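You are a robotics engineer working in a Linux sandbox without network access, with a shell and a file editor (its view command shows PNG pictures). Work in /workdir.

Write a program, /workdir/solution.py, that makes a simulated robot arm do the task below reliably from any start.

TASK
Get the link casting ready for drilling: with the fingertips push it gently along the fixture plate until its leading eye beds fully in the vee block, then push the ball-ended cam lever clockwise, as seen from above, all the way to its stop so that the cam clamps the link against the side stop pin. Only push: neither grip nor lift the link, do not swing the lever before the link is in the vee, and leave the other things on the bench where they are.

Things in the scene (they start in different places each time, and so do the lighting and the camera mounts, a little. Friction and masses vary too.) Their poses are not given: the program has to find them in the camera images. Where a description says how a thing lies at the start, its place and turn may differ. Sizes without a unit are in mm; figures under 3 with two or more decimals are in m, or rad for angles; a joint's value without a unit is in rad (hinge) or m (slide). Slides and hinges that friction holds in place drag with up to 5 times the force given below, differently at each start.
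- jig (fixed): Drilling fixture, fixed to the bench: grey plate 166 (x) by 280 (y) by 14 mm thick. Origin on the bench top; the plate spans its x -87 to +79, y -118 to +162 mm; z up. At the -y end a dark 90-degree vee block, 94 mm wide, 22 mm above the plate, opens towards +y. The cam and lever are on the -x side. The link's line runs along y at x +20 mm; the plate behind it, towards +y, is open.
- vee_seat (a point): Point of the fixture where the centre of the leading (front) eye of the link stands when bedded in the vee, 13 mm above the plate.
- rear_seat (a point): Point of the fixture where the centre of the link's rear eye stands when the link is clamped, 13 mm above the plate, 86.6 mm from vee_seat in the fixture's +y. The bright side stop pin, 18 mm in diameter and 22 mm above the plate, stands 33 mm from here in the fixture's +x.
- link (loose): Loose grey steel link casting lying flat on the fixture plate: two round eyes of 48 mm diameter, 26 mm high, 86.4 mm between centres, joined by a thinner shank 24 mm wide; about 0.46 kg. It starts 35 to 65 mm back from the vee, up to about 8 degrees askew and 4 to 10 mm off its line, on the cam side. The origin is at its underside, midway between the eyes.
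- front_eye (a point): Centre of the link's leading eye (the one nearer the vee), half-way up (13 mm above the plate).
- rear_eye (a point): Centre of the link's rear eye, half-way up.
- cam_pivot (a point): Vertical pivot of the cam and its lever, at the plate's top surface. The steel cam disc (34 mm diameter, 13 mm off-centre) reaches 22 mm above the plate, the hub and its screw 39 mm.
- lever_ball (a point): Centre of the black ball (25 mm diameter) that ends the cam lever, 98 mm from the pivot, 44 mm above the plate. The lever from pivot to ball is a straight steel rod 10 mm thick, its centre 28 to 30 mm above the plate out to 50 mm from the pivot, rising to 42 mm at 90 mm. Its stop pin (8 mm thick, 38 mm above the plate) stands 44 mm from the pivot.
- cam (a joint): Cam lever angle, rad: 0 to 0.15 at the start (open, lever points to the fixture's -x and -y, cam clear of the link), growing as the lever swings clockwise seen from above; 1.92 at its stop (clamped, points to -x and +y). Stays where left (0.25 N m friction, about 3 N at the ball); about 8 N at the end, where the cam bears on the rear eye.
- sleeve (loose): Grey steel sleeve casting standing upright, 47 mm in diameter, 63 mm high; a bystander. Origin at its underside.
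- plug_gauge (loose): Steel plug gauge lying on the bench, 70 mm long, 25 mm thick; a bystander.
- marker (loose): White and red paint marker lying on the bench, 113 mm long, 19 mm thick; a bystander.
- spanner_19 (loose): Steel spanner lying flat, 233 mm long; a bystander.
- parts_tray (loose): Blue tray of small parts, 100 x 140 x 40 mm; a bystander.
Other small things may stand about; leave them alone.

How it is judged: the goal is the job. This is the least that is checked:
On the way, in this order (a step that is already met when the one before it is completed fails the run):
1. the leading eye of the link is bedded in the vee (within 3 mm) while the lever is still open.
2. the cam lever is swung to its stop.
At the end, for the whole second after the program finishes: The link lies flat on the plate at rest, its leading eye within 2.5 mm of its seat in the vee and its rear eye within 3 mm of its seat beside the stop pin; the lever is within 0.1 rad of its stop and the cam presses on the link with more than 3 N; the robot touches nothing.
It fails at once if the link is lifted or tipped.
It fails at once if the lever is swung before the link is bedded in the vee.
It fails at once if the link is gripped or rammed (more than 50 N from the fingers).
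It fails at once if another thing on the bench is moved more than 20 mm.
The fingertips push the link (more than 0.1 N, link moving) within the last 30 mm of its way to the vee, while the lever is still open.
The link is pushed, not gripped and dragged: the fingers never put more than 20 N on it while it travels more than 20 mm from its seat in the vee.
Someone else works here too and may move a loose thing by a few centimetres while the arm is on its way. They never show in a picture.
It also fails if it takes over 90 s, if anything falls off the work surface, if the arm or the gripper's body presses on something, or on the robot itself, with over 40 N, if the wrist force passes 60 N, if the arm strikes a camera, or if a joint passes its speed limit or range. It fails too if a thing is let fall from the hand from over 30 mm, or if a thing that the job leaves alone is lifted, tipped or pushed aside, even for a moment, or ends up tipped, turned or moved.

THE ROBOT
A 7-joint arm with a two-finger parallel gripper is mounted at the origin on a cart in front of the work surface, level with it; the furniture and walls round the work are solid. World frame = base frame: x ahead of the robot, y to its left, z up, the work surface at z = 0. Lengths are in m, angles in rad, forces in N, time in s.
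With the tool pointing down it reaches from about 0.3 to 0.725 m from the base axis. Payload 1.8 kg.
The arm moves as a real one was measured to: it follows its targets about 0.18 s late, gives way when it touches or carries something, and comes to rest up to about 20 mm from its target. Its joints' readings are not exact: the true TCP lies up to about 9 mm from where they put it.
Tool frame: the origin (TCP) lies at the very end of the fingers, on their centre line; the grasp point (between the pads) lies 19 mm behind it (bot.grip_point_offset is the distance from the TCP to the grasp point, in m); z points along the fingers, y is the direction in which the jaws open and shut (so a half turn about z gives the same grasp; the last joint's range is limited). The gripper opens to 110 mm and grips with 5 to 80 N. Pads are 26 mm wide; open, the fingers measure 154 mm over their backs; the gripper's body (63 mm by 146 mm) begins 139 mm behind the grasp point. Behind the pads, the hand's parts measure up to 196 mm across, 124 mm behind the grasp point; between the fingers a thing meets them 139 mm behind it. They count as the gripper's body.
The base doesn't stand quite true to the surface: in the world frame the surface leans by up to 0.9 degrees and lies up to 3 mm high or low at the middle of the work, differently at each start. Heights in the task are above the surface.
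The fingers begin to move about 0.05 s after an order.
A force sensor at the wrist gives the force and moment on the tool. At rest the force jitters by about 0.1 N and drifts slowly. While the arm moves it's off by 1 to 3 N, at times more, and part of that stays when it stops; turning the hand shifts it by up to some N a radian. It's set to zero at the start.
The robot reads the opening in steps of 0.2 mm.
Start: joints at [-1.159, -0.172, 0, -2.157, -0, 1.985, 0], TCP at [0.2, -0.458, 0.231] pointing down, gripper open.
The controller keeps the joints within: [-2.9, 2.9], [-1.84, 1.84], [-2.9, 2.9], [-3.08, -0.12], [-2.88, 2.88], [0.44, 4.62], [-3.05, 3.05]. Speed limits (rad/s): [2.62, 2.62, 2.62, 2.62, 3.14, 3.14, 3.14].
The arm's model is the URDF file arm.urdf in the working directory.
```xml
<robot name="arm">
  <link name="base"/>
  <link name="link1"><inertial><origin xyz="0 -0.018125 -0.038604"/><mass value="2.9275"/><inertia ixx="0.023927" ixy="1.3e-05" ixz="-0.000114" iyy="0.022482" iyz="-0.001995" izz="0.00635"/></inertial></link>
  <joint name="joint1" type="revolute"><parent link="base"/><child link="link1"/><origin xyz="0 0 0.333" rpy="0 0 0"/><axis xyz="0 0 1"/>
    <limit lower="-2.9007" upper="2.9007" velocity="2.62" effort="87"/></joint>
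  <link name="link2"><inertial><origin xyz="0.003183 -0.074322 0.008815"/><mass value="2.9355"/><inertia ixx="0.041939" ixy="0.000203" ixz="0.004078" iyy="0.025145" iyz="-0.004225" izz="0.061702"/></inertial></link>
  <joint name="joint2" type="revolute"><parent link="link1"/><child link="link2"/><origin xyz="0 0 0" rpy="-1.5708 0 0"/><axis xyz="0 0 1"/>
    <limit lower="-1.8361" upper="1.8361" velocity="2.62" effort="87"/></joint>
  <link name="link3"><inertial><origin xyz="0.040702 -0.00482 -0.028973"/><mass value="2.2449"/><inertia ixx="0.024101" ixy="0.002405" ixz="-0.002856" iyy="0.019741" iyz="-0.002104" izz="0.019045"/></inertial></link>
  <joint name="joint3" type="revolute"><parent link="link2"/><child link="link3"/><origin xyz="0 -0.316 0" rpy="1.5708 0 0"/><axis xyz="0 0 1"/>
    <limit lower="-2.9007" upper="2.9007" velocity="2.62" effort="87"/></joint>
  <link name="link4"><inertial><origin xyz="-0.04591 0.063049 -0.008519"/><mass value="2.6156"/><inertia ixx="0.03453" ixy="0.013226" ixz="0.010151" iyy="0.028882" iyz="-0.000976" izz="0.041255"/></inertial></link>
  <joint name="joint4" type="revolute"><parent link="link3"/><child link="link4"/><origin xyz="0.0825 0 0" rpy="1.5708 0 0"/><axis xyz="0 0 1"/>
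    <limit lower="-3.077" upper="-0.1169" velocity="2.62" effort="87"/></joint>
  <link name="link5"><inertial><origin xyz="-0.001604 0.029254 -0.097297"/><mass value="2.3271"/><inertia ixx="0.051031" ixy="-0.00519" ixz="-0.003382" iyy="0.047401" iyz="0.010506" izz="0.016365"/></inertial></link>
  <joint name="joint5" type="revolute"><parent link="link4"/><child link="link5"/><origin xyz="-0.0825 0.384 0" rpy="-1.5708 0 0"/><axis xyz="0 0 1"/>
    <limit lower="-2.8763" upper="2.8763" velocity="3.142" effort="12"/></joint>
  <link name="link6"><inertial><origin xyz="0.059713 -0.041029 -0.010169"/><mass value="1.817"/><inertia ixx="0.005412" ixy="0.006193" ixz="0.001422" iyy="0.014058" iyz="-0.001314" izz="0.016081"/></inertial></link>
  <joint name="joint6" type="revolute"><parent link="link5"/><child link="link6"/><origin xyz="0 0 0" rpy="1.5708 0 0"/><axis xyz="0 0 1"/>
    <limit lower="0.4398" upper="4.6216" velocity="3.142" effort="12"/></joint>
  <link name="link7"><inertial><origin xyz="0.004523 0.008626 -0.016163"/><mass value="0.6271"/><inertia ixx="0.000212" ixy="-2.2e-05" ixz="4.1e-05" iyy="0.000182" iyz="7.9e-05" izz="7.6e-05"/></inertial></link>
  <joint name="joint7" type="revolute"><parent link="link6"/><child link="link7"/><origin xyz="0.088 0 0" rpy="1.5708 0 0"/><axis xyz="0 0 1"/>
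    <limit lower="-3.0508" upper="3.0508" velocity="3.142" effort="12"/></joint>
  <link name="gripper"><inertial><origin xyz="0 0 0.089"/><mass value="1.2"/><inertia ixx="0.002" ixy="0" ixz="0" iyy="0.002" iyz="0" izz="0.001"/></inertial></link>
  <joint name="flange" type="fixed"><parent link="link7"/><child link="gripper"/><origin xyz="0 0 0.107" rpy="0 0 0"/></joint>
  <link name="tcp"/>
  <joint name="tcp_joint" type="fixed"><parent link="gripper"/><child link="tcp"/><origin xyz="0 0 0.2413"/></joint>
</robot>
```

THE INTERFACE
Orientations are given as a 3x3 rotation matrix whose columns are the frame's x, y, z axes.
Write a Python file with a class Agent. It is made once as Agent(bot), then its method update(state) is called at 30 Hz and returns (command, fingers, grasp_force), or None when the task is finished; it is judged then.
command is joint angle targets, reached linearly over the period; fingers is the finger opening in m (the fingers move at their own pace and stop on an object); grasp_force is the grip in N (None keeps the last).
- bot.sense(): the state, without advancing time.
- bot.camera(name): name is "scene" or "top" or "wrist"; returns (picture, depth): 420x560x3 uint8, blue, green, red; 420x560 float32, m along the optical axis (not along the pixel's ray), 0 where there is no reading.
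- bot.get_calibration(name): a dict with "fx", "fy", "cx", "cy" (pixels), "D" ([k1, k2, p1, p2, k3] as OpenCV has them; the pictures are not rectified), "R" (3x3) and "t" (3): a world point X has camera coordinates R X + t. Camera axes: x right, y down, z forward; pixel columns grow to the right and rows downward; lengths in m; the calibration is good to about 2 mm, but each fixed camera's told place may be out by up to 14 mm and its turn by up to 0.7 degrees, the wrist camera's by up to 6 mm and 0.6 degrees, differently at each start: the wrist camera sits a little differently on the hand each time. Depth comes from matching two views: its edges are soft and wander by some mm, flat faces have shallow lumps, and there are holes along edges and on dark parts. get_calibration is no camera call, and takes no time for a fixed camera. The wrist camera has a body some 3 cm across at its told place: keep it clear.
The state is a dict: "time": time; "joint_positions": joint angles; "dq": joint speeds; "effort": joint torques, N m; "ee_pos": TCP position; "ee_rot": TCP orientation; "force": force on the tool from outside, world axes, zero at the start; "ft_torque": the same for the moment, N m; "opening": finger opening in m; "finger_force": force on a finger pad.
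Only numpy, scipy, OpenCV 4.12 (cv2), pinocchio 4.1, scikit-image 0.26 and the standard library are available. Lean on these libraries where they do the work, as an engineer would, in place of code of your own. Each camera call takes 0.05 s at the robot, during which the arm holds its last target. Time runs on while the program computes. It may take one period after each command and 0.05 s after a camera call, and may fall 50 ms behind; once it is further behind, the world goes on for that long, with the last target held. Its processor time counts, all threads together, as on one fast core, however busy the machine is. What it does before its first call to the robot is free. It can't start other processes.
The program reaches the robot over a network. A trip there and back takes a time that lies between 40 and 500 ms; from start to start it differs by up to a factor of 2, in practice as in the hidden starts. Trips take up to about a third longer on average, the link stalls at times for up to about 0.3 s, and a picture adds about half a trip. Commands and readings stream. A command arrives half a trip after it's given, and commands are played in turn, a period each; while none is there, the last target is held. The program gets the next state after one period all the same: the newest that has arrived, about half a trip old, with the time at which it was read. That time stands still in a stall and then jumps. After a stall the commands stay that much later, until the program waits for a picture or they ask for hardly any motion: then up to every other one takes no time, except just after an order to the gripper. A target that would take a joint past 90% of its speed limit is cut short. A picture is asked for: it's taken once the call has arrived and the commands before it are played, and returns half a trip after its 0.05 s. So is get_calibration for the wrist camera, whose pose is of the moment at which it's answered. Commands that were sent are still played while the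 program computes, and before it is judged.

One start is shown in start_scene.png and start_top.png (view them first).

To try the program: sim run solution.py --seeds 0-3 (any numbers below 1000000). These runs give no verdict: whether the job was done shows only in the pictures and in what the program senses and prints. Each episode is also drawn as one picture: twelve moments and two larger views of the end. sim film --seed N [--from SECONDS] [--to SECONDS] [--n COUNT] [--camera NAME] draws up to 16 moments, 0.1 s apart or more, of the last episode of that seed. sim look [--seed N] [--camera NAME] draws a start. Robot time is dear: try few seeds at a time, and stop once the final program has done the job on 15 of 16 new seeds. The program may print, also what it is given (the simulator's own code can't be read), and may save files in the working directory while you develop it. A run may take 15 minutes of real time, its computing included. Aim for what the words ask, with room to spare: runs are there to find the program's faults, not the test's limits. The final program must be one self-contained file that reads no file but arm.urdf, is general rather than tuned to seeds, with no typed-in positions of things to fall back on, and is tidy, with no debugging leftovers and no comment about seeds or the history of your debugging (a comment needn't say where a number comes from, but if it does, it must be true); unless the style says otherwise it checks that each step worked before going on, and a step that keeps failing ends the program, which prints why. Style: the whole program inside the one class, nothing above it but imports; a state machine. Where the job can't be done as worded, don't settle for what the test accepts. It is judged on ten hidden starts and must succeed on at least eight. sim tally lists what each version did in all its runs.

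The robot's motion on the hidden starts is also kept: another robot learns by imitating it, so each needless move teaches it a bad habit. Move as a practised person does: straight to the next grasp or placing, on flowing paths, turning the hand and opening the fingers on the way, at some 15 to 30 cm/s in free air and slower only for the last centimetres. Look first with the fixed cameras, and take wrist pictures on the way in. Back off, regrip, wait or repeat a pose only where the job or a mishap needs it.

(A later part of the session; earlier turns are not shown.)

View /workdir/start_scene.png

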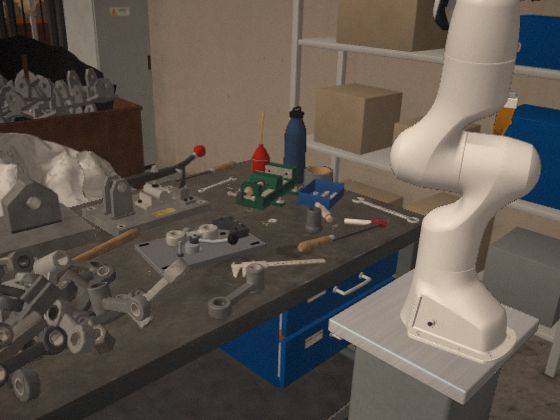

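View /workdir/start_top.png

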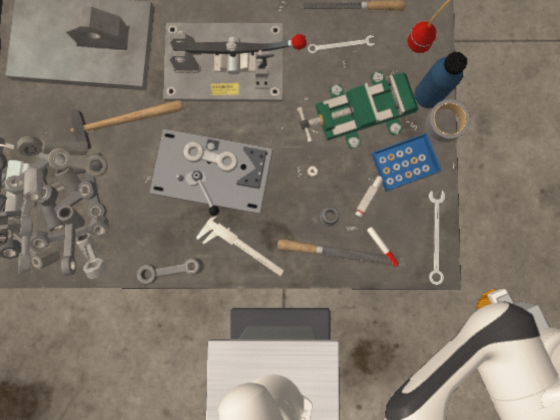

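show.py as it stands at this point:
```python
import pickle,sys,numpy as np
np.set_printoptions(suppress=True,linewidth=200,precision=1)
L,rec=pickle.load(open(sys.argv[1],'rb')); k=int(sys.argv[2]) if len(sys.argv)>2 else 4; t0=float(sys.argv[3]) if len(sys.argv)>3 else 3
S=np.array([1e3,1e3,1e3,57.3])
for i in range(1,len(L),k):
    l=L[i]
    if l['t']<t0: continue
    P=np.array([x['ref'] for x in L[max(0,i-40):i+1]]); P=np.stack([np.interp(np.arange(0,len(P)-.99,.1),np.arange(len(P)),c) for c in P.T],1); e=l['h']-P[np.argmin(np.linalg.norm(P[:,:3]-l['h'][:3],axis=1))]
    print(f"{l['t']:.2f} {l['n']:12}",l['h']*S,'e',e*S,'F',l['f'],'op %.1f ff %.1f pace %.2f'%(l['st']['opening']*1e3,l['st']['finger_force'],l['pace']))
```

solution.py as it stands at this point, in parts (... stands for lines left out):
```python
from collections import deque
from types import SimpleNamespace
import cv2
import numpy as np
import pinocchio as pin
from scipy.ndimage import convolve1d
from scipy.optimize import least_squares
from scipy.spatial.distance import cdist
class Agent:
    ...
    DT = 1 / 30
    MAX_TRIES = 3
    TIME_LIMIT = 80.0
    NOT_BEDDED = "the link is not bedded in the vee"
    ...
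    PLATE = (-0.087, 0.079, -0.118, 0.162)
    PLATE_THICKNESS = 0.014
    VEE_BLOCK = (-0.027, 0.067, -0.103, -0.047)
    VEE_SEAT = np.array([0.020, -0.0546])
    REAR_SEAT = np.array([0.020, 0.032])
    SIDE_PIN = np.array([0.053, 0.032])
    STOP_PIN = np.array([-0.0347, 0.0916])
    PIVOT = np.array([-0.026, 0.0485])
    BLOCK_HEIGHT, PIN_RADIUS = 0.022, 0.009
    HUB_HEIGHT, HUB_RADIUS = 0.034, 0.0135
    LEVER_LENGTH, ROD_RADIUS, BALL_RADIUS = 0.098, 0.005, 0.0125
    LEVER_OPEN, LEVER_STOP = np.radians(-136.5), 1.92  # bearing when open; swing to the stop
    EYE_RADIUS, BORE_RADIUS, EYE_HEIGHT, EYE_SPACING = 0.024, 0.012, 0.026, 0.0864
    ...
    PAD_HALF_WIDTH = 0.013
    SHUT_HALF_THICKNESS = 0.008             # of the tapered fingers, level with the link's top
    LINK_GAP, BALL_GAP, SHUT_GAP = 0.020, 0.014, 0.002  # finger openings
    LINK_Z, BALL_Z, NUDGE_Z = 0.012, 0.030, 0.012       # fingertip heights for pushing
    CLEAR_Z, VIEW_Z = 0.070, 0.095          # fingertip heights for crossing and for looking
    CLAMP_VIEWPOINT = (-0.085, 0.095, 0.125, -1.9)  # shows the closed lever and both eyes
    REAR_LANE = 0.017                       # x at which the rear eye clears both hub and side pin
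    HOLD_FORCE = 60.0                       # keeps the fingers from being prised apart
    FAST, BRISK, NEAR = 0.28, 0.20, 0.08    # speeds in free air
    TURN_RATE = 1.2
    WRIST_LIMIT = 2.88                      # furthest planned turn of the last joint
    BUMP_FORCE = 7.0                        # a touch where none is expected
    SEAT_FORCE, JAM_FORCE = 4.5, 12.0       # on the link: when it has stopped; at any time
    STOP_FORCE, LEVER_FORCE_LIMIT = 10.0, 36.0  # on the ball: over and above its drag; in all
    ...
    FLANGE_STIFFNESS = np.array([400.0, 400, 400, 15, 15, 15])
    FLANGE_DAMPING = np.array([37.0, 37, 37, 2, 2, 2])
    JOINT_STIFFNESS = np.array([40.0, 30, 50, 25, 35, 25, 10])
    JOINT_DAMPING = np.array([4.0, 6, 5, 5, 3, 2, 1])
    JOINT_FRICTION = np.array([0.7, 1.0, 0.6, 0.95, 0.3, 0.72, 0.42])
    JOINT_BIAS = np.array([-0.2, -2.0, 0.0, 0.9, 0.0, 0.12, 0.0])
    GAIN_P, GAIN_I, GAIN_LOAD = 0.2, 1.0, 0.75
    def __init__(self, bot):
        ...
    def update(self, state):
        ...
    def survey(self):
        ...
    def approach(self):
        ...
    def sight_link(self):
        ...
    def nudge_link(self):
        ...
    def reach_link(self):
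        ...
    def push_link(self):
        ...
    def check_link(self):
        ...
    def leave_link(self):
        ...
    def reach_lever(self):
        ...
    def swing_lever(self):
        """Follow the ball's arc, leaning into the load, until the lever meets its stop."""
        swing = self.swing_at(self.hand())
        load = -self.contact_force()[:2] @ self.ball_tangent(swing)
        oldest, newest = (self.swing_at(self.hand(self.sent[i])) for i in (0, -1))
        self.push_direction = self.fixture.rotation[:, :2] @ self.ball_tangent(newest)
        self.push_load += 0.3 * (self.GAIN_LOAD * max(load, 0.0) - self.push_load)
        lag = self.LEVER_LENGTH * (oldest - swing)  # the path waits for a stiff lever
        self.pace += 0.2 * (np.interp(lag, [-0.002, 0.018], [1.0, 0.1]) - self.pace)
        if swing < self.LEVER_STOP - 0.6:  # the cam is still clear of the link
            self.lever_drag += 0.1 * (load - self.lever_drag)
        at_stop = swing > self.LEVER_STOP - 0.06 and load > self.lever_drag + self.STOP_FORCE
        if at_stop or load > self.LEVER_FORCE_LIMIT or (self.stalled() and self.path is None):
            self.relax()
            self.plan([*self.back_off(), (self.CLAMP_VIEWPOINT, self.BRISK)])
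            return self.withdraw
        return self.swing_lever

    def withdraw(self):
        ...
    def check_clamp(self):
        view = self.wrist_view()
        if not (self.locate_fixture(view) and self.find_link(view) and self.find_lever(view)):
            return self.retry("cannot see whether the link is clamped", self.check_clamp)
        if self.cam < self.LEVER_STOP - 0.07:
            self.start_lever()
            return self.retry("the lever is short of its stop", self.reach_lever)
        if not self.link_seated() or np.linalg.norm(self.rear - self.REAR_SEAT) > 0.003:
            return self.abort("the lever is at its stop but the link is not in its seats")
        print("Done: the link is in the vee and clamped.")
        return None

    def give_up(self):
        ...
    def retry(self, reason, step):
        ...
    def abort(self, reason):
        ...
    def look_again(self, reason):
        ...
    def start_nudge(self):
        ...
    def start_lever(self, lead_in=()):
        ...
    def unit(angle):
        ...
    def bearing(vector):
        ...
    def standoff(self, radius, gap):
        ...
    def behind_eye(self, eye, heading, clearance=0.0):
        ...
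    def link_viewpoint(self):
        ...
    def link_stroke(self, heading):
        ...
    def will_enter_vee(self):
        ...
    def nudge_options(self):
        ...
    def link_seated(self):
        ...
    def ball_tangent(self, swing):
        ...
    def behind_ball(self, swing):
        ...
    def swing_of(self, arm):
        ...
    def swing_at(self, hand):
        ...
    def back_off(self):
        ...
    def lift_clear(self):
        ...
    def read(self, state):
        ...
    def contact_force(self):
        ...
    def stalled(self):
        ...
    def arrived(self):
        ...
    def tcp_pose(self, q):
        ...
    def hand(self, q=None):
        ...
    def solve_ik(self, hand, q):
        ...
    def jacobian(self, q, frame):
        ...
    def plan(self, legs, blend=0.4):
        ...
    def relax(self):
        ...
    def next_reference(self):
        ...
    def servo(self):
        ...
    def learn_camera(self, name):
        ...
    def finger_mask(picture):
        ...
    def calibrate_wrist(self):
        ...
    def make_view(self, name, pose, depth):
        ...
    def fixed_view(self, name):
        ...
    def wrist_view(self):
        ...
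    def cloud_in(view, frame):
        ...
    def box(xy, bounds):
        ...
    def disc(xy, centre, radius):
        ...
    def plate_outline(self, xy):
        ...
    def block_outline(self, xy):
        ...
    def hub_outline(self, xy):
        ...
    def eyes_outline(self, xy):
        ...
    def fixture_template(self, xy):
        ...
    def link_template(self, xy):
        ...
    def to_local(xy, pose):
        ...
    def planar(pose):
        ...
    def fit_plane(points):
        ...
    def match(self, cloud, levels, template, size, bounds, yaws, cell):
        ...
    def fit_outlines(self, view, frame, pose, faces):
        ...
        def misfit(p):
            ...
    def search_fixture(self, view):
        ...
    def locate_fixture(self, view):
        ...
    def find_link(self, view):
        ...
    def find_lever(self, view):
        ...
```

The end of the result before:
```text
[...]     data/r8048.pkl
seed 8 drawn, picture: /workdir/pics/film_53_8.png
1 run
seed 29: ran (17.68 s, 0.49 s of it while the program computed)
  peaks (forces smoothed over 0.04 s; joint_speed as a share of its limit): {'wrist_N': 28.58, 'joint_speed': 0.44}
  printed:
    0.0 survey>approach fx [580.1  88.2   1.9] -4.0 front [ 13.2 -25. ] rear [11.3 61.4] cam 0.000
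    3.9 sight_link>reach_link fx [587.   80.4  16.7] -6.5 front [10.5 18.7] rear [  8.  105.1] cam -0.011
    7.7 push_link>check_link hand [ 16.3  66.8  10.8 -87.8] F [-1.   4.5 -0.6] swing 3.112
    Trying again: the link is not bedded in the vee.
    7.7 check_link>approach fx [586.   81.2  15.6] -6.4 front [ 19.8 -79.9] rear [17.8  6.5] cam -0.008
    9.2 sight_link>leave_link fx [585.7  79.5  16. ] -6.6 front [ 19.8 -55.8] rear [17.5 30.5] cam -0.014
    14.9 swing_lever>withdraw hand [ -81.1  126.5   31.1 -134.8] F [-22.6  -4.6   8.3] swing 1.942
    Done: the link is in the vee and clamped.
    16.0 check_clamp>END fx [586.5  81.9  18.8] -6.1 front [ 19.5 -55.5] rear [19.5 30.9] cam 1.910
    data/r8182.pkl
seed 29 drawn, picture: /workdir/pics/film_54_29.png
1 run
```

```bash
cd /workdir; python - <<'E'
s=open('solution.py').read()
def rep(a,b,n=1):
    global s
    assert s.count(a)==n,(a,s.count(a))
    s=s.replace(a,b)
rep("            self.plan([*self.back_off(), (self.CLAMP_VIEWPOINT, self.BRISK)])","            away = self.back_off() if at_stop else self.lift_clear()\n            self.plan([*away, (self.CLAMP_VIEWPOINT, self.BRISK)])")
rep('''        if not self.link_seated() or np.linalg.norm(self.rear - self.REAR_SEAT) > 0.003:
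''','''        front, rear = np.linalg.norm([self.front - self.VEE_SEAT, self.rear - self.REAR_SEAT], axis=1)
        if not self.link_seated() or rear > 0.003:
''')
rep('''print("Done: the link is in the vee and clamped.")''','''print(f"Clamped: eyes {front * 1000:.1f} and {rear * 1000:.1f} mm from their seats, lever at {self.cam:.2f} rad.")''')
open('solution.py','w').write(s)
E
cat solution.py dbg_tail.py > inj2.py; cat >> inj2.py <<'E'
_D=Agent
class Agent(_D):
    k=0
    def find_link(s,v):
        r=super().find_link(v); s.k+=1
        if s.k==2: s.front=s.front+[0,-.025]; s.rear=s.rear+[0,-.025]
        return r
E
sim run inj2.py --seeds 21; cat solution.py
```

```text
seed 21: ran (20.98 s, 0.53 s of it while the program computed)
  peaks (forces smoothed over 0.04 s; joint_speed as a share of its limit): {'wrist_N': 25.81, 'joint_speed': 0.37}
  printed:
    0.0 survey>approach fx [552.1  32.   32. ] -12.0 front [3.4 5.4] rear [36.  85.4] cam 0.000
    3.7 sight_link>reach_link fx [542.2  10.5  18.1] -12.1 front [  9.2 -20.6] rear [31.8 62.8] cam 0.129
    Trying again: the fingers came down on something.
    6.1 sight_link>nudge_link fx [541.7   9.5  17.5] -11.5 front [8.5 4.9] rear [33.2 87.7] cam 0.129
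    9.2 sight_link>reach_link fx [542.8  11.7  17.8] -12.1 front [13.5  4.5] rear [32.2 88.8] cam 0.128
    12.6 push_link>check_link hand [ 16.3  66.7  11.3 -88.1] F [-1.   4.6 -0.5] swing 3.116
    12.7 check_link>leave_link fx [542.3  12.6  16.5] -11.9 front [ 20.  -55.1] rear [18.  31.3] cam 0.131
    18.3 swing_lever>withdraw hand [ -82.3  124.1   30.7 -134.6] F [-19.3  -5.4   8.2] swing 1.922
    Clamped: eyes 1.1 and 1.2 mm from their seats, lever at 1.92 rad.
    19.4 check_clamp>END fx [541.8  12.6  18.2] -11.5 front [ 19.5 -55.6] rear [19.8 30.8] cam 1.920
    data/r1996.pkl
seed 21 drawn, picture: /workdir/pics/film_55_21.png
1 run
from collections import deque
from types import SimpleNamespace

import cv2
import numpy as np
import pinocchio as pin
from scipy.ndimage import convolve1d
from scipy.optimize import least_squares
from scipy.spatial.distance import cdist


class Agent:
    """Pushes the link into the vee, then pushes the cam lever to its stop.

    A state machine: each state is a method that returns the next state.

        survey -> approach -> sight_link -> reach_link -> push_link -> check_link
               -> leave_link -> reach_lever -> swing_lever -> withdraw -> check_clamp

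    A link too askew to enter the vee is first pushed straight (sight_link -> nudge_link -> sight_link).
    A step that fails lifts the hand and goes back to a look; one that keeps failing ends in give_up.
    The two main pushes are made with the fingers a little apart, so that the round part nests between
    their edges.  Hand poses are (x, y, z, heading of the tool's x axis) in the fixture's frame,
    with z = 0 on top of the plate.  Units are m, rad, N and s.
    """

    DT = 1 / 30
    MAX_TRIES = 3
    TIME_LIMIT = 80.0
    NOT_BEDDED = "the link is not bedded in the vee"

    # Shape of the fixture and the link, in the fixture's frame.
    PLATE = (-0.087, 0.079, -0.118, 0.162)
    PLATE_THICKNESS = 0.014
    VEE_BLOCK = (-0.027, 0.067, -0.103, -0.047)
    VEE_SEAT = np.array([0.020, -0.0546])
    REAR_SEAT = np.array([0.020, 0.032])
    SIDE_PIN = np.array([0.053, 0.032])
    STOP_PIN = np.array([-0.0347, 0.0916])
    PIVOT = np.array([-0.026, 0.0485])
    BLOCK_HEIGHT, PIN_RADIUS = 0.022, 0.009
    HUB_HEIGHT, HUB_RADIUS = 0.034, 0.0135
    LEVER_LENGTH, ROD_RADIUS, BALL_RADIUS = 0.098, 0.005, 0.0125
    LEVER_OPEN, LEVER_STOP = np.radians(-136.5), 1.92  # bearing when open; swing to the stop
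    EYE_RADIUS, BORE_RADIUS, EYE_HEIGHT, EYE_SPACING = 0.024, 0.012, 0.026, 0.0864

    # How the hand is used.
    PAD_HALF_WIDTH = 0.013
    SHUT_HALF_THICKNESS = 0.008             # of the tapered fingers, level with the link's top
    LINK_GAP, BALL_GAP, SHUT_GAP = 0.020, 0.014, 0.002  # finger openings
    LINK_Z, BALL_Z, NUDGE_Z = 0.012, 0.030, 0.012       # fingertip heights for pushing
    CLEAR_Z, VIEW_Z = 0.070, 0.095          # fingertip heights for crossing and for looking
    CLAMP_VIEWPOINT = (-0.085, 0.095, 0.125, -1.9)  # shows the closed lever and both eyes
    REAR_LANE = 0.017                       # x at which the rear eye clears both hub and side pin
    HOLD_FORCE = 60.0                       # keeps the fingers from being prised apart
    FAST, BRISK, NEAR = 0.28, 0.20, 0.08    # speeds in free air
    TURN_RATE = 1.2
    WRIST_LIMIT = 2.88                      # furthest planned turn of the last joint
    BUMP_FORCE = 7.0                        # a touch where none is expected
    SEAT_FORCE, JAM_FORCE = 4.5, 12.0       # on the link: when it has stopped; at any time
    STOP_FORCE, LEVER_FORCE_LIMIT = 10.0, 36.0  # on the ball: over and above its drag; in all

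    # The arm acts as springs and dampers at the flange and at the joints, with dry friction.
    FLANGE_STIFFNESS = np.array([400.0, 400, 400, 15, 15, 15])
    FLANGE_DAMPING = np.array([37.0, 37, 37, 2, 2, 2])
    JOINT_STIFFNESS = np.array([40.0, 30, 50, 25, 35, 25, 10])
    JOINT_DAMPING = np.array([4.0, 6, 5, 5, 3, 2, 1])
    JOINT_FRICTION = np.array([0.7, 1.0, 0.6, 0.95, 0.3, 0.72, 0.42])
    JOINT_BIAS = np.array([-0.2, -2.0, 0.0, 0.9, 0.0, 0.12, 0.0])
    GAIN_P, GAIN_I, GAIN_LOAD = 0.2, 1.0, 0.75

    def __init__(self, bot):
        self.bot = bot
        self.model = pin.buildModelFromUrdf("arm.urdf")
        self.data = self.model.createData()
        self.tcp_id = self.model.getFrameId("tcp")
        self.flange_id = self.model.getFrameId("gripper")

        self.step = self.survey
        self.failures = {}
        self.reason = ""
        self.state = None
        self.trail = deque(maxlen=8)        # recent (time, TCP position)
        self.force = np.zeros(3)
        self.force_zero = np.zeros(3)

        self.path = None                    # rows of (q, dq, ddq), a period apart; None when at rest
        self.cursor, self.pace = 0.0, 1.0   # place on the path, and rows advanced each period
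        self.sent = deque(maxlen=16)        # recent reference joint angles
        self.integral = np.zeros(7)
        self.free_integral = np.zeros(7)
        self.push_load = 0.0
        self.fingers = self.LINK_GAP
        self.pushing_side = 0               # +1 or -1: the side of the tool's x axis that pushes
        self.nudges = 0

        self.rays = {}
        self.wrist_mount = None             # camera in the tool frame
        self.fixture = None                 # fixture in the world
        self.front = self.rear = None       # the link's eyes
        self.cam = 0.0
        self.push_direction = None
        self.lever_drag = 0.0

    def update(self, state):
        self.read(state)
        if state["time"] > self.TIME_LIMIT and not self.reason:
            self.step = self.abort("out of time")
        self.step = self.step()
        if self.step is None:
            return None
        return self.servo(), self.fingers, self.HOLD_FORCE

    # ------------------------------------------------------------------ states

    def survey(self):
        """Find the fixture and the link from above and set off for a close look."""
        if self.wrist_mount is None and not self.calibrate_wrist():
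            print("The fingertips do not show in the wrist picture: using the camera's told place.")
        view = self.fixed_view("top")
        if not (self.search_fixture(view) and self.find_link(view)):
            return self.retry("no fixture with a link on it in the top picture", self.survey)
        self.plan([(self.link_viewpoint(), self.FAST)], blend=0.8)
        return self.approach

    def approach(self):
        return self.sight_link if self.arrived() else self.approach

    def sight_link(self):
        """Measure fixture and link from close by, and go down behind the link."""
        view = self.wrist_view()
        if not (self.locate_fixture(view) and self.find_link(view) and self.find_lever(view)):
            x, y, _, heading = self.link_viewpoint()
            self.plan([((x, y, self.hand()[2] + 0.06, heading), self.BRISK)])
            return self.retry("fixture, link or lever is not in the wrist picture", self.approach)
        self.force_zero = self.force.copy()
        if self.cam > 0.4:
            return self.abort("the lever is not open")
        if self.link_seated():
            return self.start_lever()
        if not self.will_enter_vee():
            return self.start_nudge()
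        heading = self.bearing(self.front - self.rear)
        start = self.behind_eye(self.rear, heading, 0.010)
        self.fingers, self.pushing_side = self.LINK_GAP, +1
        self.plan([((*start, 0.045, heading), self.BRISK),
                   ((*start, self.LINK_Z, heading), self.NEAR),
                   *self.link_stroke(heading)])
        return self.reach_link

    def nudge_link(self):
        if np.linalg.norm(self.contact_force()) > self.BUMP_FORCE:
            return self.look_again("the fingers met something while straightening the link")
        return self.sight_link if self.arrived() else self.nudge_link

    def reach_link(self):
        if self.contact_force()[2] > self.BUMP_FORCE:
            return self.look_again("the fingers came down on something")
        if self.hand()[2] > self.LINK_Z + 0.006 and self.path is not None:
            return self.reach_link
        self.free_integral = self.integral.copy()
        return self.push_link

    def push_link(self):
        """Push until the link stops against the vee."""
        load = self.contact_force()[1]
        if load > self.JAM_FORCE or (self.stalled() and (load > self.SEAT_FORCE or self.path is None)):
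            self.relax()
            return self.check_link
        return self.push_link

    def check_link(self):
        view = self.wrist_view()
        if not (self.locate_fixture(view) and self.find_link(view) and self.find_lever(view)):
            return self.look_again("lost sight of the link")
        if not self.link_seated():
            return self.look_again(self.NOT_BEDDED)
        return self.start_lever(self.back_off())

    def leave_link(self):
        if self.hand()[2] < self.CLEAR_Z - 0.02 and self.path is not None:
            return self.leave_link
        self.fingers, self.pushing_side = self.BALL_GAP, -1
        return self.reach_lever

    def reach_lever(self):
        if self.contact_force()[2] > self.BUMP_FORCE:
            return self.look_again("the fingers came down on the lever")
        if self.hand()[2] > self.BALL_Z + 0.008 and self.path is not None:
            return self.reach_lever
        self.free_integral = self.integral.copy()
        return self.swing_lever

    def swing_lever(self):
        """Follow the ball's arc, leaning into the load, until the lever meets its stop."""
        swing = self.swing_at(self.hand())
        load = -self.contact_force()[:2] @ self.ball_tangent(swing)
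        oldest, newest = (self.swing_at(self.hand(self.sent[i])) for i in (0, -1))
        self.push_direction = self.fixture.rotation[:, :2] @ self.ball_tangent(newest)
        self.push_load += 0.3 * (self.GAIN_LOAD * max(load, 0.0) - self.push_load)
        lag = self.LEVER_LENGTH * (oldest - swing)  # the path waits for a stiff lever
        self.pace += 0.2 * (np.interp(lag, [-0.002, 0.018], [1.0, 0.1]) - self.pace)
        if swing < self.LEVER_STOP - 0.6:  # the cam is still clear of the link
            self.lever_drag += 0.1 * (load - self.lever_drag)
        at_stop = swing > self.LEVER_STOP - 0.06 and load > self.lever_drag + self.STOP_FORCE
        if at_stop or load > self.LEVER_FORCE_LIMIT or (self.stalled() and self.path is None):
            self.relax()
            away = self.back_off() if at_stop else self.lift_clear()
            self.plan([*away, (self.CLAMP_VIEWPOINT, self.BRISK)])
            return self.withdraw
        return self.swing_lever

    def withdraw(self):
        return self.check_clamp if self.arrived() else self.withdraw

    def check_clamp(self):
        view = self.wrist_view()
        if not (self.locate_fixture(view) and self.find_link(view) and self.find_lever(view)):
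            return self.retry("cannot see whether the link is clamped", self.check_clamp)
        if self.cam < self.LEVER_STOP - 0.07:
            self.start_lever()
            return self.retry("the lever is short of its stop", self.reach_lever)
        front, rear = np.linalg.norm([self.front - self.VEE_SEAT, self.rear - self.REAR_SEAT], axis=1)
        if not self.link_seated() or rear > 0.003:
            return self.abort("the lever is at its stop but the link is not in its seats")
        print(f"Clamped: eyes {front * 1000:.1f} and {rear * 1000:.1f} mm from their seats, lever at {self.cam:.2f} rad.")
        return None

    def give_up(self):
        if self.path is not None:
            return self.give_up
        print(f"Gave up: {self.reason}.")
        return None

    # ------------------------------------------------------------- transitions

    def retry(self, reason, step):
        self.failures[reason] = self.failures.get(reason, 0) + 1
        if self.failures[reason] >= self.MAX_TRIES:
            return self.abort(reason)
        print(f"Trying again: {reason}.")
        return step

    def abort(self, reason):
        self.reason = reason
        if self.fixture is not None:
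            self.relax()
            self.plan(self.lift_clear())
        return self.give_up

    def look_again(self, reason):
        self.relax()
        self.plan([*self.lift_clear(), (self.link_viewpoint(), self.BRISK)])
        return self.retry(reason, self.approach)

    def start_nudge(self):
        """Plan to push the leading eye sideways into the lane with the back of the shut fingers."""
        self.nudges += 1
        if self.nudges > self.MAX_TRIES:
            return self.abort("the link stays askew")
        room, start, end, heading = max(self.nudge_options(), key=lambda option: option[0])
        if room < 0:
            return self.abort("there is no room for the fingers beside the link")
        self.fingers, self.pushing_side = self.SHUT_GAP, 0
        self.plan([((*start, self.CLEAR_Z - 0.01, heading), self.BRISK),
                   ((*start, self.NUDGE_Z, heading), self.NEAR),
                   ((*end, self.NUDGE_Z, heading), 0.04),
                   ((*end, 0.05, heading), self.BRISK),
                   (self.link_viewpoint(), self.BRISK)])
        return self.nudge_link

    def start_lever(self, lead_in=()):
        """Plan over the cam, down behind the ball and round to just past the stop."""
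        x, y, z, heading = lead_in[-1][0] if lead_in else self.hand()
        start = self.behind_ball(self.cam - 0.11)
        swings = np.arange(self.cam, self.LEVER_STOP, 0.02)
        speeds = np.minimum(np.interp(swings - self.cam, [0.08, 0.4], [0.04, 0.09]),
                            np.interp(self.LEVER_STOP - swings, [0.1, 0.4], [0.035, 0.09]))
        past = self.behind_ball(self.LEVER_STOP) + np.r_[0.03 * self.ball_tangent(self.LEVER_STOP), 0, 0]
        self.plan([*lead_in,
                   ((x, y, max(z, self.CLEAR_Z), heading), self.BRISK),
                   ((*start[:2], self.CLEAR_Z, start[3]), self.BRISK),
                   (start, self.NEAR),
                   *((self.behind_ball(s), v) for s, v in zip(swings, speeds)),
                   (past, 0.035)])
        return self.leave_link

    # -------------------------------------------------------- geometry of the job

    @staticmethod
    def unit(angle):
        return np.array([np.cos(angle), np.sin(angle)])
< truncated lines 309-450 >
... for pose, speed in legs:
            move = np.array(pose) - poses[-1]
            times.append(times[-1] + max(np.linalg.norm(move[:3]) / speed, abs(move[3]) / self.TURN_RATE, 1e-3))
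            poses.append(np.array(pose))
        ticks = np.arange(self.DT, times[-1] + self.DT, self.DT)
        for hand in np.stack([np.interp(ticks, times, column) for column in np.transpose(poses)], 1):
            joints.append(self.solve_ik(hand, joints[-1]))
        half = round(blend / self.DT / 2)
        window = np.hanning(2 * half + 3)[1:-1]
        joints = np.pad(joints, ((half, half), (0, 0)), mode="edge")
        joints = convolve1d(joints, window / window.sum(), axis=0, mode="nearest")
        velocity = np.gradient(joints, self.DT, axis=0)
        self.path = np.stack([joints, velocity, np.gradient(velocity, self.DT, axis=0)], 1)
        self.cursor, self.pace = 0.0, 1.0

    def relax(self):
        """Stop where the arm is and stop pressing."""
        q = np.array(self.state["joint_positions"])
        q[2] = self.sent[-1][2]
        q = self.solve_ik(self.hand(), q)
        self.path = None
        self.sent.clear()
        self.sent.append(q)
        self.integral = self.free_integral.copy()
        self.push_load = 0.0

    def next_reference(self):
        if self.path is None:
            return self.sent[-1], np.zeros(7), np.zeros(7)
        row, part = int(self.cursor), self.cursor % 1
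        q, dq, ddq = (1 - part) * self.path[row] + part * self.path[row + 1]
        self.cursor += self.pace
        if self.cursor >= len(self.path) - 1:
            self.path = None
        return q, self.pace * dq, self.pace ** 2 * ddq

    def servo(self):
        """Joint targets that make the arm's springs give the torque the path needs."""
        q, dq, ddq = self.next_reference()
        self.sent.append(q)
        # The delay varies, so the reading is compared with the nearest of the recent references.
        errors = np.array(self.sent)[:-4 if len(self.sent) > 4 else 1] - self.state["joint_positions"]
        tcp_jac = self.jacobian(q, self.tcp_id)[:3]
        error = errors[np.argmin(np.linalg.norm(errors @ tcp_jac.T, axis=1))].clip(-0.05, 0.05)

        jac = self.jacobian(q, self.flange_id)
        stiffness = jac.T * self.FLANGE_STIFFNESS @ jac + np.diag(self.JOINT_STIFFNESS)
        damping = jac.T * self.FLANGE_DAMPING @ jac + np.diag(self.JOINT_DAMPING)
        self.integral = (self.integral + self.GAIN_I * self.DT * error).clip(-0.08, 0.08)
        torque = (damping @ dq + pin.crba(self.model, self.data, q) @ ddq + self.JOINT_BIAS
                  + self.JOINT_FRICTION * np.tanh((dq + 2.0 * error) / 0.02))
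        if self.push_load:
            torque += tcp_jac.T @ (self.push_load * self.push_direction)
        target = q + np.linalg.solve(stiffness, torque) + self.GAIN_P * error + self.integral
        return target.clip(self.model.lowerPositionLimit + 0.03, self.model.upperPositionLimit - 0.03)

    # ------------------------------------------------------------------ cameras

    def learn_camera(self, name):
        """Store the camera's pixel rays and return its told pose in the world."""
        cal = self.bot.get_calibration(name)
        matrix = np.array([[cal["fx"], 0, cal["cx"]], [0, cal["fy"], cal["cy"]], [0, 0, 1]])
        undo = -np.array(cal["D"])  # the distortion is slight, so its negative undoes it
        x, y = cv2.initUndistortRectifyMap(np.eye(3), undo, None, matrix, (560, 420), cv2.CV_32FC1)
        self.rays[name] = np.dstack([x, y, np.ones_like(x)])
        return pin.SE3(np.array(cal["R"]), np.array(cal["t"])).inverse()

    @staticmethod
    def finger_mask(picture):
        return cv2.inRange(cv2.cvtColor(picture, cv2.COLOR_BGR2HSV), (10, 170, 35), (32, 255, 255))

    def calibrate_wrist(self):
        """Correct the wrist camera's told place with the corners of the two open fingertips."""
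        mount = self.tcp_pose(self.state["joint_positions"]).actInv(self.learn_camera("wrist"))
        self.wrist_mount = mount
        picture, depth = self.bot.camera("wrist")
        _, labels = cv2.connectedComponents(self.finger_mask(picture))
        near = np.bincount(labels[(depth > 0) & (depth < 0.2)], minlength=3)[1:]
        if np.sort(near)[-2] < 1000:
            return False
        fingers = [np.argwhere(labels == label + 1) for label in np.argsort(near)[-2:]]
        fingers.sort(key=lambda pixels: pixels[:, 1].mean())
        corners = []
        for pixels, inward in zip(fingers, (1, -1)):
            row = pixels[0, 0]
            column = inward * np.max(inward * pixels[pixels[:, 0] < row + 4, 1])
            corners.append(mount.rotation @ self.rays["wrist"][row, column])
        corners = np.array([ray / ray[2] for ray in corners])
        distance = self.state["opening"] / np.linalg.norm(corners[0] - corners[1])
        place = np.array([self.PAD_HALF_WIDTH, 0, 0]) - distance * corners.mean(0)
        if np.linalg.norm(place - mount.translation) > 0.015:
            return False
        self.wrist_mount = pin.SE3(mount.rotation, place)
        return True

    def make_view(self, name, pose, depth):
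        depth = np.where(depth > 0, depth, np.nan).astype(np.float32)
        return SimpleNamespace(pose=pose, rays=self.rays[name], cloud=self.rays[name] * depth[..., None])

    def fixed_view(self, name):
        return self.make_view(name, self.learn_camera(name), self.bot.camera(name)[1])

    def wrist_view(self):
        picture, depth = self.bot.camera("wrist")
        self.read(self.bot.sense())
        q = self.state["joint_positions"] - 0.06 * self.state["dq"]  # the picture is a little older
        fingers = cv2.dilate(self.finger_mask(picture), np.ones((11, 11), np.uint8)) > 0
        depth = np.where(fingers | (depth < 0.15), 0, depth)
        return self.make_view("wrist", self.tcp_pose(q) * self.wrist_mount, depth)

    @staticmethod
    def cloud_in(view, frame):
        return cv2.transform(view.cloud, frame.actInv(view.pose).homogeneous[:3])

    # --------------------------------- outlines, as signed distances (negative inside)

    @staticmethod
    def box(xy, bounds):
        x0, x1, y0, y1 = bounds
        x, y = xy[..., 0], xy[..., 1]
        return np.maximum(np.maximum(x0 - x, x - x1), np.maximum(y0 - y, y - y1))

    @staticmethod
    def disc(xy, centre, radius):
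        return np.hypot(xy[..., 0] - centre[0], xy[..., 1] - centre[1]) - radius

    def plate_outline(self, xy):
        return self.box(xy, self.PLATE)

    def block_outline(self, xy):
        notch = (xy[..., 1] - self.VEE_SEAT[1] - abs(xy[..., 0] - self.VEE_SEAT[0])) / np.sqrt(2) + self.EYE_RADIUS
        vee = np.maximum(self.box(xy, self.VEE_BLOCK), notch)
        return np.minimum(vee, self.disc(xy, self.SIDE_PIN, self.PIN_RADIUS))

    def hub_outline(self, xy):
        return self.disc(xy, self.PIVOT, self.HUB_RADIUS)

    def eyes_outline(self, xy):
        radius = np.hypot(xy[..., 0], abs(xy[..., 1]) - self.EYE_SPACING / 2)
        return np.maximum(radius - self.EYE_RADIUS, self.BORE_RADIUS - radius)

    def fixture_template(self, xy):
        plate = self.plate_outline(xy)
        raised = np.minimum(self.block_outline(xy), self.hub_outline(xy))
        loose = self.box(xy, (-0.1, 0.04, -0.04, 0.13)) < 0  # where link and lever may be
        return np.float32([np.select([plate < -0.015, plate < 0, plate < 0.015], [0.2, 1, -1]),
                           np.select([raised < 0, (plate < 0) & ~loose], [2, -0.5])])

    def link_template(self, xy):
        eyes = self.eyes_outline(xy)
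        shank = self.box(xy, (-0.012, 0.012, -0.02, 0.02))
        edge = np.minimum(eyes, shank)
        bore = np.hypot(xy[..., 0], abs(xy[..., 1]) - self.EYE_SPACING / 2) < self.BORE_RADIUS
        return np.float32([np.select([edge < 0, bore, edge < 0.006], [1, -2, -1])])

    # --------------------------------------------------------------- perception

    @staticmethod
    def to_local(xy, pose):
        c, s = np.cos(pose[2]), np.sin(pose[2])
        return (xy - pose[:2]) @ np.array([[c, -s], [s, c]])

    @staticmethod
    def planar(pose):
        return pin.SE3(pin.exp3(np.array([0, 0, pose[2]])), np.array([pose[0], pose[1], 0]))

    @staticmethod
    def fit_plane(points):
        """Frame on the level that most of the points lie on, or None if there are too few."""
        if len(points) < 500:
            return None
        counts, edges = np.histogram(points[:, 2], np.arange(-0.05, 0.05, 0.004))
        design = np.c_[points[:, :2], np.ones(len(points))]
        plane = np.array([0, 0, edges[np.argmax(counts)] + 0.002])
        for tolerance in (0.007, 0.006, 0.005, 0.004, 0.003):
            near = abs(points[:, 2] - design @ plane) < tolerance
            plane = np.linalg.lstsq(design[near], points[near, 2], rcond=None)[0]
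        return pin.SE3(pin.exp3(np.array([plane[1], -plane[0], 0])), np.array([0, 0, plane[2]]))

    def match(self, cloud, levels, template, size, bounds, yaws, cell):
        """Planar pose within `bounds` at which the template best fits the above/below maps of
        the given height levels, and that fit as a share of a perfect one."""
        half = round(size / cell)
        corner = np.array(bounds[::2]) - half * cell
        nx, ny = np.round(np.diff(bounds)[::2] / cell).astype(int) + 2 * half + 1
        points = cloud[np.isfinite(cloud[..., 2])]
        i, j = np.round((points[:, :2] - corner) / cell).astype(int).T
        inside = (i >= 0) & (i < nx) & (j >= 0) & (j < ny)
        index, heights = (j * nx + i)[inside], points[inside, 2]
        count = np.maximum(np.bincount(index, minlength=nx * ny), 1)
        maps = np.float32([np.bincount(index, np.sign(heights - level), nx * ny) / count for level in levels])
        grid = np.dstack(np.meshgrid(*[np.arange(-half, half + 1) * cell] * 2))
        best = (-np.inf, None)
        for yaw in yaws:
            shapes = template(self.to_local(grid, np.array([0, 0, yaw])))
            scores = sum(cv2.matchTemplate(seen.reshape(ny, nx), shape, cv2.TM_CCORR)
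                         for seen, shape in zip(maps, shapes))
            _, score, _, at = cv2.minMaxLoc(scores / abs(shapes).sum())
            if score > best[0]:
                best = (score, np.r_[np.array(bounds[::2]) + np.array(at) * cell, yaw])
        return best

    def fit_outlines(self, view, frame, pose, faces):
        """Refine a planar pose on the rims of flat tops, given as (height, drop, outline)."""
        camera = frame.actInv(view.pose)
        height = self.cloud_in(view, frame)[..., 2]
        rims = []
        for level, drop, outline in faces:
            beside_lower = cv2.dilate((height < level - drop).astype(np.uint8), np.ones((3, 3), np.uint8)) > 0
            rays = view.rays[(height > level - drop) & beside_lower] @ camera.rotation.T
            rims.append(camera.translation[:2] + rays[:, :2] * (level - camera.translation[2]) / rays[:, 2:])

        def misfit(p):
            return np.concatenate([face[2](self.to_local(rim, p)) for face, rim in zip(faces, rims)]) + 0.0005

        for gate in (0.007, 0.003):
            rims = [rim[abs(face[2](self.to_local(rim, pose))) < gate] for face, rim in zip(faces, rims)]
            if sum(map(len, rims)) < 60:
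                return None
            pose = least_squares(misfit, pose, loss="soft_l1", f_scale=0.001, x_scale=[1, 1, 15],
                                 ftol=1e-4, gtol=None).x
        return pose

    def search_fixture(self, view):
        """Find the fixture anywhere within the arm's reach."""
        reach = (0.3, 0.75, -0.5, 0.5)
        cloud = self.cloud_in(view, pin.SE3.Identity())[::2, ::2]
        bench = self.fit_plane(cloud[self.box(cloud, reach) < 0])
        if bench is None:
            return False
        level = bench * pin.SE3(np.eye(3), np.array([0, 0, self.PLATE_THICKNESS]))
        score, pose = self.match(self.cloud_in(view, level)[::2, ::2], (-0.007, 0.011), self.fixture_template,
                                 0.2, reach, np.radians(np.arange(-44, 45, 4)), 0.007)
        if score < 0.5:
            return False
        self.fixture = level * self.planar(pose)
        return True

    def locate_fixture(self, view):
        """Measure the fixture afresh, near where it is believed to be."""
        cloud = self.cloud_in(view, self.fixture)[::2, ::2]
        plate = self.fit_plane(cloud[self.plate_outline(cloud) < -0.015])
        if plate is None:
            return False
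        level = self.fixture * plate
        score, pose = self.match(self.cloud_in(view, level)[::2, ::2], (-0.007, 0.011), self.fixture_template,
                                 0.19, (-0.048, 0.048, -0.048, 0.048), np.radians([-3, 0, 3]), 0.004)
        if score < 0.15:
            return False
        pose = self.fit_outlines(view, level, pose, [(0.0, 0.007, self.plate_outline),
                                                     (self.BLOCK_HEIGHT, 0.004, self.block_outline),
                                                     (self.HUB_HEIGHT, 0.004, self.hub_outline)])
        if pose is None:
            return False
        self.fixture = level * self.planar(pose)
        return True

    def find_link(self, view):
        cloud = self.cloud_in(view, self.fixture)
        points = cloud[self.plate_outline(cloud) < 0.03]
        score, pose = self.match(points, (0.013,), self.link_template,
                                 0.075, (-0.03, 0.069, -0.03, 0.12), np.radians(np.arange(-36, 37, 6)), 0.003)
        if score < 0.3:
            return False
        pose = self.fit_outlines(view, self.fixture, pose, [(self.EYE_HEIGHT, 0.004, self.eyes_outline)])
        if pose is None:
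            return False
        half = self.EYE_SPACING / 2 * self.unit(pose[2] + np.pi / 2)
        eyes = pose[:2] - half, pose[:2] + half
        tops = points[abs(points[:, 2] - self.EYE_HEIGHT) < 0.006]
        seen = [np.sum(self.disc(tops, eye, self.EYE_RADIUS) < 0) for eye in eyes]
        if min(seen) < 0.2 * max(seen):
            return False
        self.front, self.rear = eyes
        return True

    def find_lever(self, view):
        """Read the lever's angle off its rod, carrying the lines of sight on to the rod's axis."""
        cloud = self.cloud_in(view, self.fixture)
        points = cloud[cloud[..., 2] > 0.03]
        radius = self.disc(points, self.PIVOT, 0)
        above_axis = points[:, 2] - np.interp(radius, [0.05, 0.09], [0.029, 0.042])
        on_rod = ((radius > 0.025) & (radius < 0.08) & (above_axis > 0) & (above_axis < 0.008)
                  & (self.disc(points, self.STOP_PIN, 0.007) > 0))
        if on_rod.sum() < 60:
            return False
        sight = points[on_rod] - self.fixture.actInv(view.pose).translation
        axis = points[on_rod] - sight * (above_axis[on_rod] / sight[:, 2])[:, None]
        self.cam = float(np.median(self.swing_of((axis[:, :2] - self.PIVOT).T)))
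        return True
```

```bash
cd /workdir; python show.py data/r1996.pkl 2 4.7 2>/dev/null | head -14
python - <<'E'
import pickle,glob,numpy as np,solution
from solution import Agent
ls=solution.least_squares
def L(f,*a,**k): r=ls(f,*a,**k); print(len(r.fun),end=' '); return r
solution.least_squares=L
class A(Agent):
    def match(s,*a): r=super().match(*a); print('s%.2f'%r[0],end=' '); return r
class Bot:
    def __init__(s,rec): s.r=list(rec)
    def pop(s,k): r=s.r.pop(0); assert r[0]==k; return r[-1]
    def camera(s,n): return s.pop('camera')
    def get_calibration(s,n): return s.pop('cal')
    def sense(s): return s.pop('sense')
for f in sorted(glob.glob('data/r*.pkl')):
    Lg,rec=pickle.load(open(f,'rb')); b=Bot(rec); a=A(b); a.read(Lg[0]['st']); a.calibrate_wrist(); v=a.fixed_view('top'); a.search_fixture(v); a.find_link(v)
    for _ in range(3): print('|',end=' '); v=a.wrist_view(); a.locate_fixture(v); a.find_link(v)
    print()
E
awk 'length>118{print FILENAME": "FNR": "length}' solution.py; sed -n 305,452p solution.py
```

```text
4.77 reach_link   [  42.4  108.2   45.2 -104.2] e [-1.   0.1 -0.3 -0. ] F [ 0.1 -0.6 -0.6] op 20.0 ff 0.0 pace 1.00
4.83 reach_link   [  42.5  106.5   38.2 -105. ] e [-1.  -0.  -0.1 -0.1] F [ 0.4 -1.1 -0.6] op 20.0 ff 0.0 pace 1.00
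4.90 reach_link   [  42.4  105.7   31.1 -105.4] e [-1.2 -0.4  0.  -0.2] F [ 0.1 -0.5 -0.4] op 20.0 ff 0.0 pace 1.00
4.97 reach_link   [  42.5  105.8   26.1 -105.4] e [-1.1 -0.3 -0.1 -0.2] F [-0.6  0.6  3.4] op 20.0 ff 4.6 pace 1.00
5.03 approach     [  43.3  106.2   25.9 -105.3] e [-0.3  0.1 -0.1 -0.2] F [-1.8 -0.8 10.1] op 20.0 ff 4.9 pace 1.00
5.09 approach     [  43.8  106.2   26.3 -105.4] e [ 0.2  0.1  0.1 -0.2] F [-1.1 -0.6  7.4] op 20.0 ff 3.1 pace 1.00
5.17 approach     [  44.1  106.    25.9 -105.4] e [ 0.5 -0.1 -0.1 -0.2] F [-2.1 -0.1  9.4] op 20.0 ff 5.5 pace 1.00
5.22 approach     [  44.5  106.2   26.8 -105.4] e [ 0.9  0.1  0.  -0.2] F [-1.3 -0.6  5.3] op 20.0 ff 1.2 pace 1.00
5.28 approach     [  44.7  106.3   27.3 -105.4] e [ 1.2  0.2  0.  -0.2] F [-0.6 -1.4  3.5] op 20.0 ff 1.0 pace 1.00
5.37 approach     [  44.7  106.6   27.6 -105.4] e [ 1.1  0.5  0.  -0.2] F [-0.3 -1.5  2.2] op 20.0 ff 0.9 pace 1.00
5.42 approach     [  44.4  107.5   28.3 -105.3] e [ 0.8  1.4 -0.  -0.1] F [-0.2 -0.8  0.7] op 20.0 ff 0.0 pace 1.00
5.49 approach     [  44.5  109.5   30.4 -105.2] e [-0.2 -2.5  1.3  0.1] F [-0.3 -0.1 -0.3] op 20.0 ff 0.0 pace 1.00
5.57 approach     [  45.1  112.4   35.2 -105.1] e [-0.2 -1.7  0.6  0.2] F [-0.4  0.3 -0.9] op 20.0 ff 0.0 pace 1.00
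5.63 approach     [  45.7  114.4   42.8 -105.1] e [-0.  -0.9  0.1  0.3] F [ 0.   0.3 -1.3] op 20.0 ff 0.0 pace 1.00
s0.83 s0.63 260 141 | s0.42 906 867 s0.68 779 778 | s0.41 970 929 s0.72 736 736 | s0.39 885 843 s0.73 837 837 
s0.82 s0.58 247 133 | s0.37 847 825 s0.76 886 886 | s0.29 1123 1034 s0.59 920 856 | s0.53 1278 1180 s0.54 1285 939 
s0.78 s0.57 228 125 | s0.40 858 833 s0.68 811 811 | s0.33 1261 1188 s0.59 1043 925 | s0.54 1344 1286 s0.50 1277 953 
s0.84 s0.65 289 166 | s0.43 903 873 s0.77 830 830 | s0.35 1312 1222 s0.59 1214 1035 | s0.57 1416 1339 s0.51 1292 981 
s0.81 s0.62 248 129 | s0.42 924 886 s0.63 713 713 | s0.34 1380 1275 s0.58 1164 989 | s0.35 823 786 s0.33 423 418 
s0.79 s0.59 232 132 | s0.38 888 843 s0.74 817 817 | s0.31 1174 1111 s0.58 1010 897 | s0.55 1356 1284 s0.52 1219 932 
s0.83 s0.61 252 144 | s0.39 868 838 s0.72 848 848 | s0.41 885 851 s0.70 837 837 | s0.33 1344 1238 s0.58 1057 918 
s0.82 s0.63 287 153 | s0.39 891 848 s0.76 869 869 | s0.34 1310 1197 s0.57 1070 931 | s0.54 1127 1053 s0.50 1272 956 
s0.82 s0.62 253 147 | s0.41 884 848 s0.74 841 841 | s0.32 1103 1025 s0.64 1055 1020 | s0.43 1060 997 s0.70 955 871 
s0.80 s0.60 224 129 | s0.40 901 865 s0.74 825 825 | s0.33 1353 1226 s0.58 1023 917 | s0.56 1418 1329 s0.53 1305 929 
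s0.80 s0.60 265 147 | s0.41 901 882 s0.64 735 735 | s0.35 1406 1275 s0.58 1178 995 | s0.56 1692 1594 s0.60 1230 915 
s0.82 s0.62 264 146 | s0.42 908 876 s0.71 861 859 | s0.34 1367 1280 s0.59 1147 981 | s0.37 934 894 s0.39 617 557 
s0.81 s0.61 283 153 | s0.41 875 860 s0.74 837 837 | s0.32 1327 1206 s0.58 1039 923 | s0.54 1326 1240 s0.50 1272 942 
solution.py: 226: 122
    def link_viewpoint(self):
        return self.rear[0], self.rear[1] + 0.03, self.VIEW_Z, -np.pi / 2

    def link_stroke(self, heading):
        """Steer the rear eye into its lane while the link straightens, then press on into the vee."""
        goal = np.array([self.REAR_LANE, self.REAR_SEAT[1]])
        straight = self.bearing(self.VEE_SEAT - goal)
        legs = [((*self.behind_eye(self.rear, heading), self.LINK_Z, heading), 0.045)]
        if self.rear[1] > goal[1] + 0.008:
            legs.append(((*self.behind_eye(goal, straight, 0.008), self.LINK_Z, straight), 0.045))
        # Aiming a little downward keeps the fingers' friction from lifting the link.
        return [*legs, ((*self.behind_eye(goal, straight, -0.035), self.LINK_Z - 0.003, straight), 0.03)]

    def will_enter_vee(self):
        """Forecast the push: the leading eye runs along the link's axis, as a trailer does when
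        reversed.  It must meet a face of the vee, and not so squarely that it sticks."""
        front = self.front
        for rear in np.linspace(self.rear, (self.REAR_LANE, self.REAR_SEAT[1]), 60):
            heading = self.bearing(front - rear)
            front = rear + self.EYE_SPACING * self.unit(heading)
            if front[1] < 0 and self.block_outline(front) < self.EYE_RADIUS:
                break
        offset = front[0] - self.VEE_SEAT[0]
        outward = np.sign(offset) * (heading + np.pi / 2)
        strictness = 2.5 if self.NOT_BEDDED in self.failures else 1.0
        return strictness * max(abs(offset) / 0.024, outward / 0.26) < 1

    def nudge_options(self):
        """Ways to stand beside the leading eye, as (room to spare, start, end, heading)."""
        travel = np.array([self.REAR_LANE - self.front[0], 0.0])
        side = np.sign(travel[0])
        rod = self.PIVOT + np.outer(np.linspace(0, self.LEVER_LENGTH, 40), self.unit(self.LEVER_OPEN - self.cam))
        corners = np.array([(x, y) for x in (-1, 0, 1) for y in (-1, 1)])
        for turn in np.radians(np.arange(-40, 41, 10)):
            facing, across = side * self.unit(turn), self.unit(turn - np.pi / 2)
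            for shift in (-0.005, 0.0, 0.005):
                touch = self.front - (self.EYE_RADIUS + self.SHUT_HALF_THICKNESS) * facing + shift * across
                start, end = touch - 0.007 * facing, touch + travel
                outline = corners @ [self.PAD_HALF_WIDTH * across, (self.SHUT_HALF_THICKNESS + 0.004) * facing]
                swept = (np.linspace(start, end, 8)[:, None] + outline).reshape(-1, 2)
                room = min(self.block_outline(swept).min(), self.hub_outline(swept).min(),
                           cdist(swept, rod).min() - self.ROD_RADIUS, 0.008)
                yield room - 0.003 * abs(turn) - 0.1 * abs(shift), start, end, turn - np.pi / 2

    def link_seated(self):
        return np.linalg.norm(self.front - self.VEE_SEAT) < 0.0025

    def ball_tangent(self, swing):
        return self.unit(self.LEVER_OPEN - swing - np.pi / 2)

    def behind_ball(self, swing):
        """Hand pose that nests the ball; the hand turns with the lever as far as the wrist allows."""
        ball = self.PIVOT + self.LEVER_LENGTH * self.unit(self.LEVER_OPEN - swing)
        azimuth = self.bearing(self.fixture.act(np.r_[ball, 0.0]))
        limit = azimuth - self.bearing(self.fixture.rotation[:, 0]) - self.WRIST_LIMIT
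        heading = max(self.LEVER_OPEN - swing + np.pi / 2, limit)
        xy = ball + self.standoff(self.BALL_RADIUS, self.BALL_GAP) * self.unit(heading)
        return np.r_[xy, self.BALL_Z, heading]

    def swing_of(self, arm):
        """Lever angle at which the lever points along `arm` (x and y from the pivot)."""
        return (self.LEVER_OPEN - self.bearing(arm) + 2.0) % (2 * np.pi) - 2.0

    def swing_at(self, hand):
        ball = hand[:2] - self.standoff(self.BALL_RADIUS, self.BALL_GAP) * self.unit(hand[3])
        return self.swing_of(ball - self.PIVOT)

    def back_off(self):
        """Part from the thing just pushed, along the tool's x, so that rising cannot drag it up."""
        x, y, z, heading = self.hand()
        xy = np.array([x, y]) - self.pushing_side * 0.010 * self.unit(heading)
        return [((*xy, z + 0.002, heading), 0.06)]

    def lift_clear(self):
        x, y, z, heading = self.hand()
        legs = [] if z > self.CLEAR_Z else self.back_off()
        x, y = legs[-1][0][:2] if legs else (x, y)
        return [*legs, ((x, y, max(z, self.VIEW_Z), heading), self.BRISK)]

    # ------------------------------------------------------------------ sensing

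    def read(self, state):
        self.state = state
        self.force += 0.5 * (state["force"] - self.force)
        if not self.trail or state["time"] > self.trail[-1][0]:
            self.trail.append((state["time"], state["ee_pos"]))
        if not self.sent:
            self.sent.append(np.array(state["joint_positions"]))

    def contact_force(self):
        return self.fixture.rotation.T @ (self.force - self.force_zero)

    def stalled(self):
        (t0, p0), (t1, p1) = self.trail[0], self.trail[-1]
        return np.linalg.norm(p1 - p0) < 0.005 * (t1 - t0)

    def arrived(self):
        return self.path is None or self.cursor > len(self.path) - 4

    def tcp_pose(self, q):
        pin.framesForwardKinematics(self.model, self.data, q)
        return self.data.oMf[self.tcp_id].copy()

    def hand(self, q=None):
        pose = self.fixture.actInv(self.tcp_pose(self.state["joint_positions"] if q is None else q))
        heading = (self.bearing(pose.rotation[:, 0]) + 1.5 * np.pi) % (2 * np.pi) - 1.5 * np.pi
        return np.r_[pose.translation, heading]

    # ------------------------------------------------------------------- motion

    def solve_ik(self, hand, q):
        c, s = self.unit(hand[3])
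        goal = self.fixture * pin.SE3(np.array([[c, s, 0], [s, -c, 0], [0, 0, -1.0]]), hand[:3])
        q = q.copy()
        free = [0, 1, 3, 4, 5, 6]  # the third joint stays put, which keeps the elbow up
        for _ in range(3):
            pose = self.tcp_pose(q)
            error = np.r_[goal.translation - pose.translation, pin.log3(goal.rotation @ pose.rotation.T)]
            jac = self.jacobian(q, self.tcp_id)[:, free]
            q[free] += np.linalg.solve(jac.T @ jac + 1e-5 * np.eye(6), jac.T @ error)
        return q

    def jacobian(self, q, frame):
        return pin.computeFrameJacobian(self.model, self.data, q, frame, pin.LOCAL_WORLD_ALIGNED)

    def plan(self, legs, blend=0.4):
        """Turn (hand pose, speed) legs into a joint path whose corners are rounded over `blend` s."""
        joints = [self.sent[-1]]
        poses, times = [self.hand(joints[0])], [0.0]
        for pose, speed in legs:
            move = np.array(pose) - poses[-1]
            times.append(times[-1] + max(np.linalg.norm(move[:3]) / speed, abs(move[3]) / self.TURN_RATE, 1e-3))
            poses.append(np.array(pose))
        ticks = np.arange(self.DT, times[-1] + self.DT, self.DT)
        for hand in np.stack([np.interp(ticks, times, column) for column in np.transpose(poses)], 1):
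            joints.append(self.solve_ik(hand, joints[-1]))
        half = round(blend / self.DT / 2)
        window = np.hanning(2 * half + 3)[1:-1]
        joints = np.pad(joints, ((half, half), (0, 0)), mode="edge")
        joints = convolve1d(joints, window / window.sum(), axis=0, mode="nearest")
        velocity = np.gradient(joints, self.DT, axis=0)
        self.path = np.stack([joints, velocity, np.gradient(velocity, self.DT, axis=0)], 1)
        self.cursor, self.pace = 0.0, 1.0

    def relax(self):
        """Stop where the arm is and stop pressing."""
        q = np.array(self.state["joint_positions"])
        q[2] = self.sent[-1][2]
```

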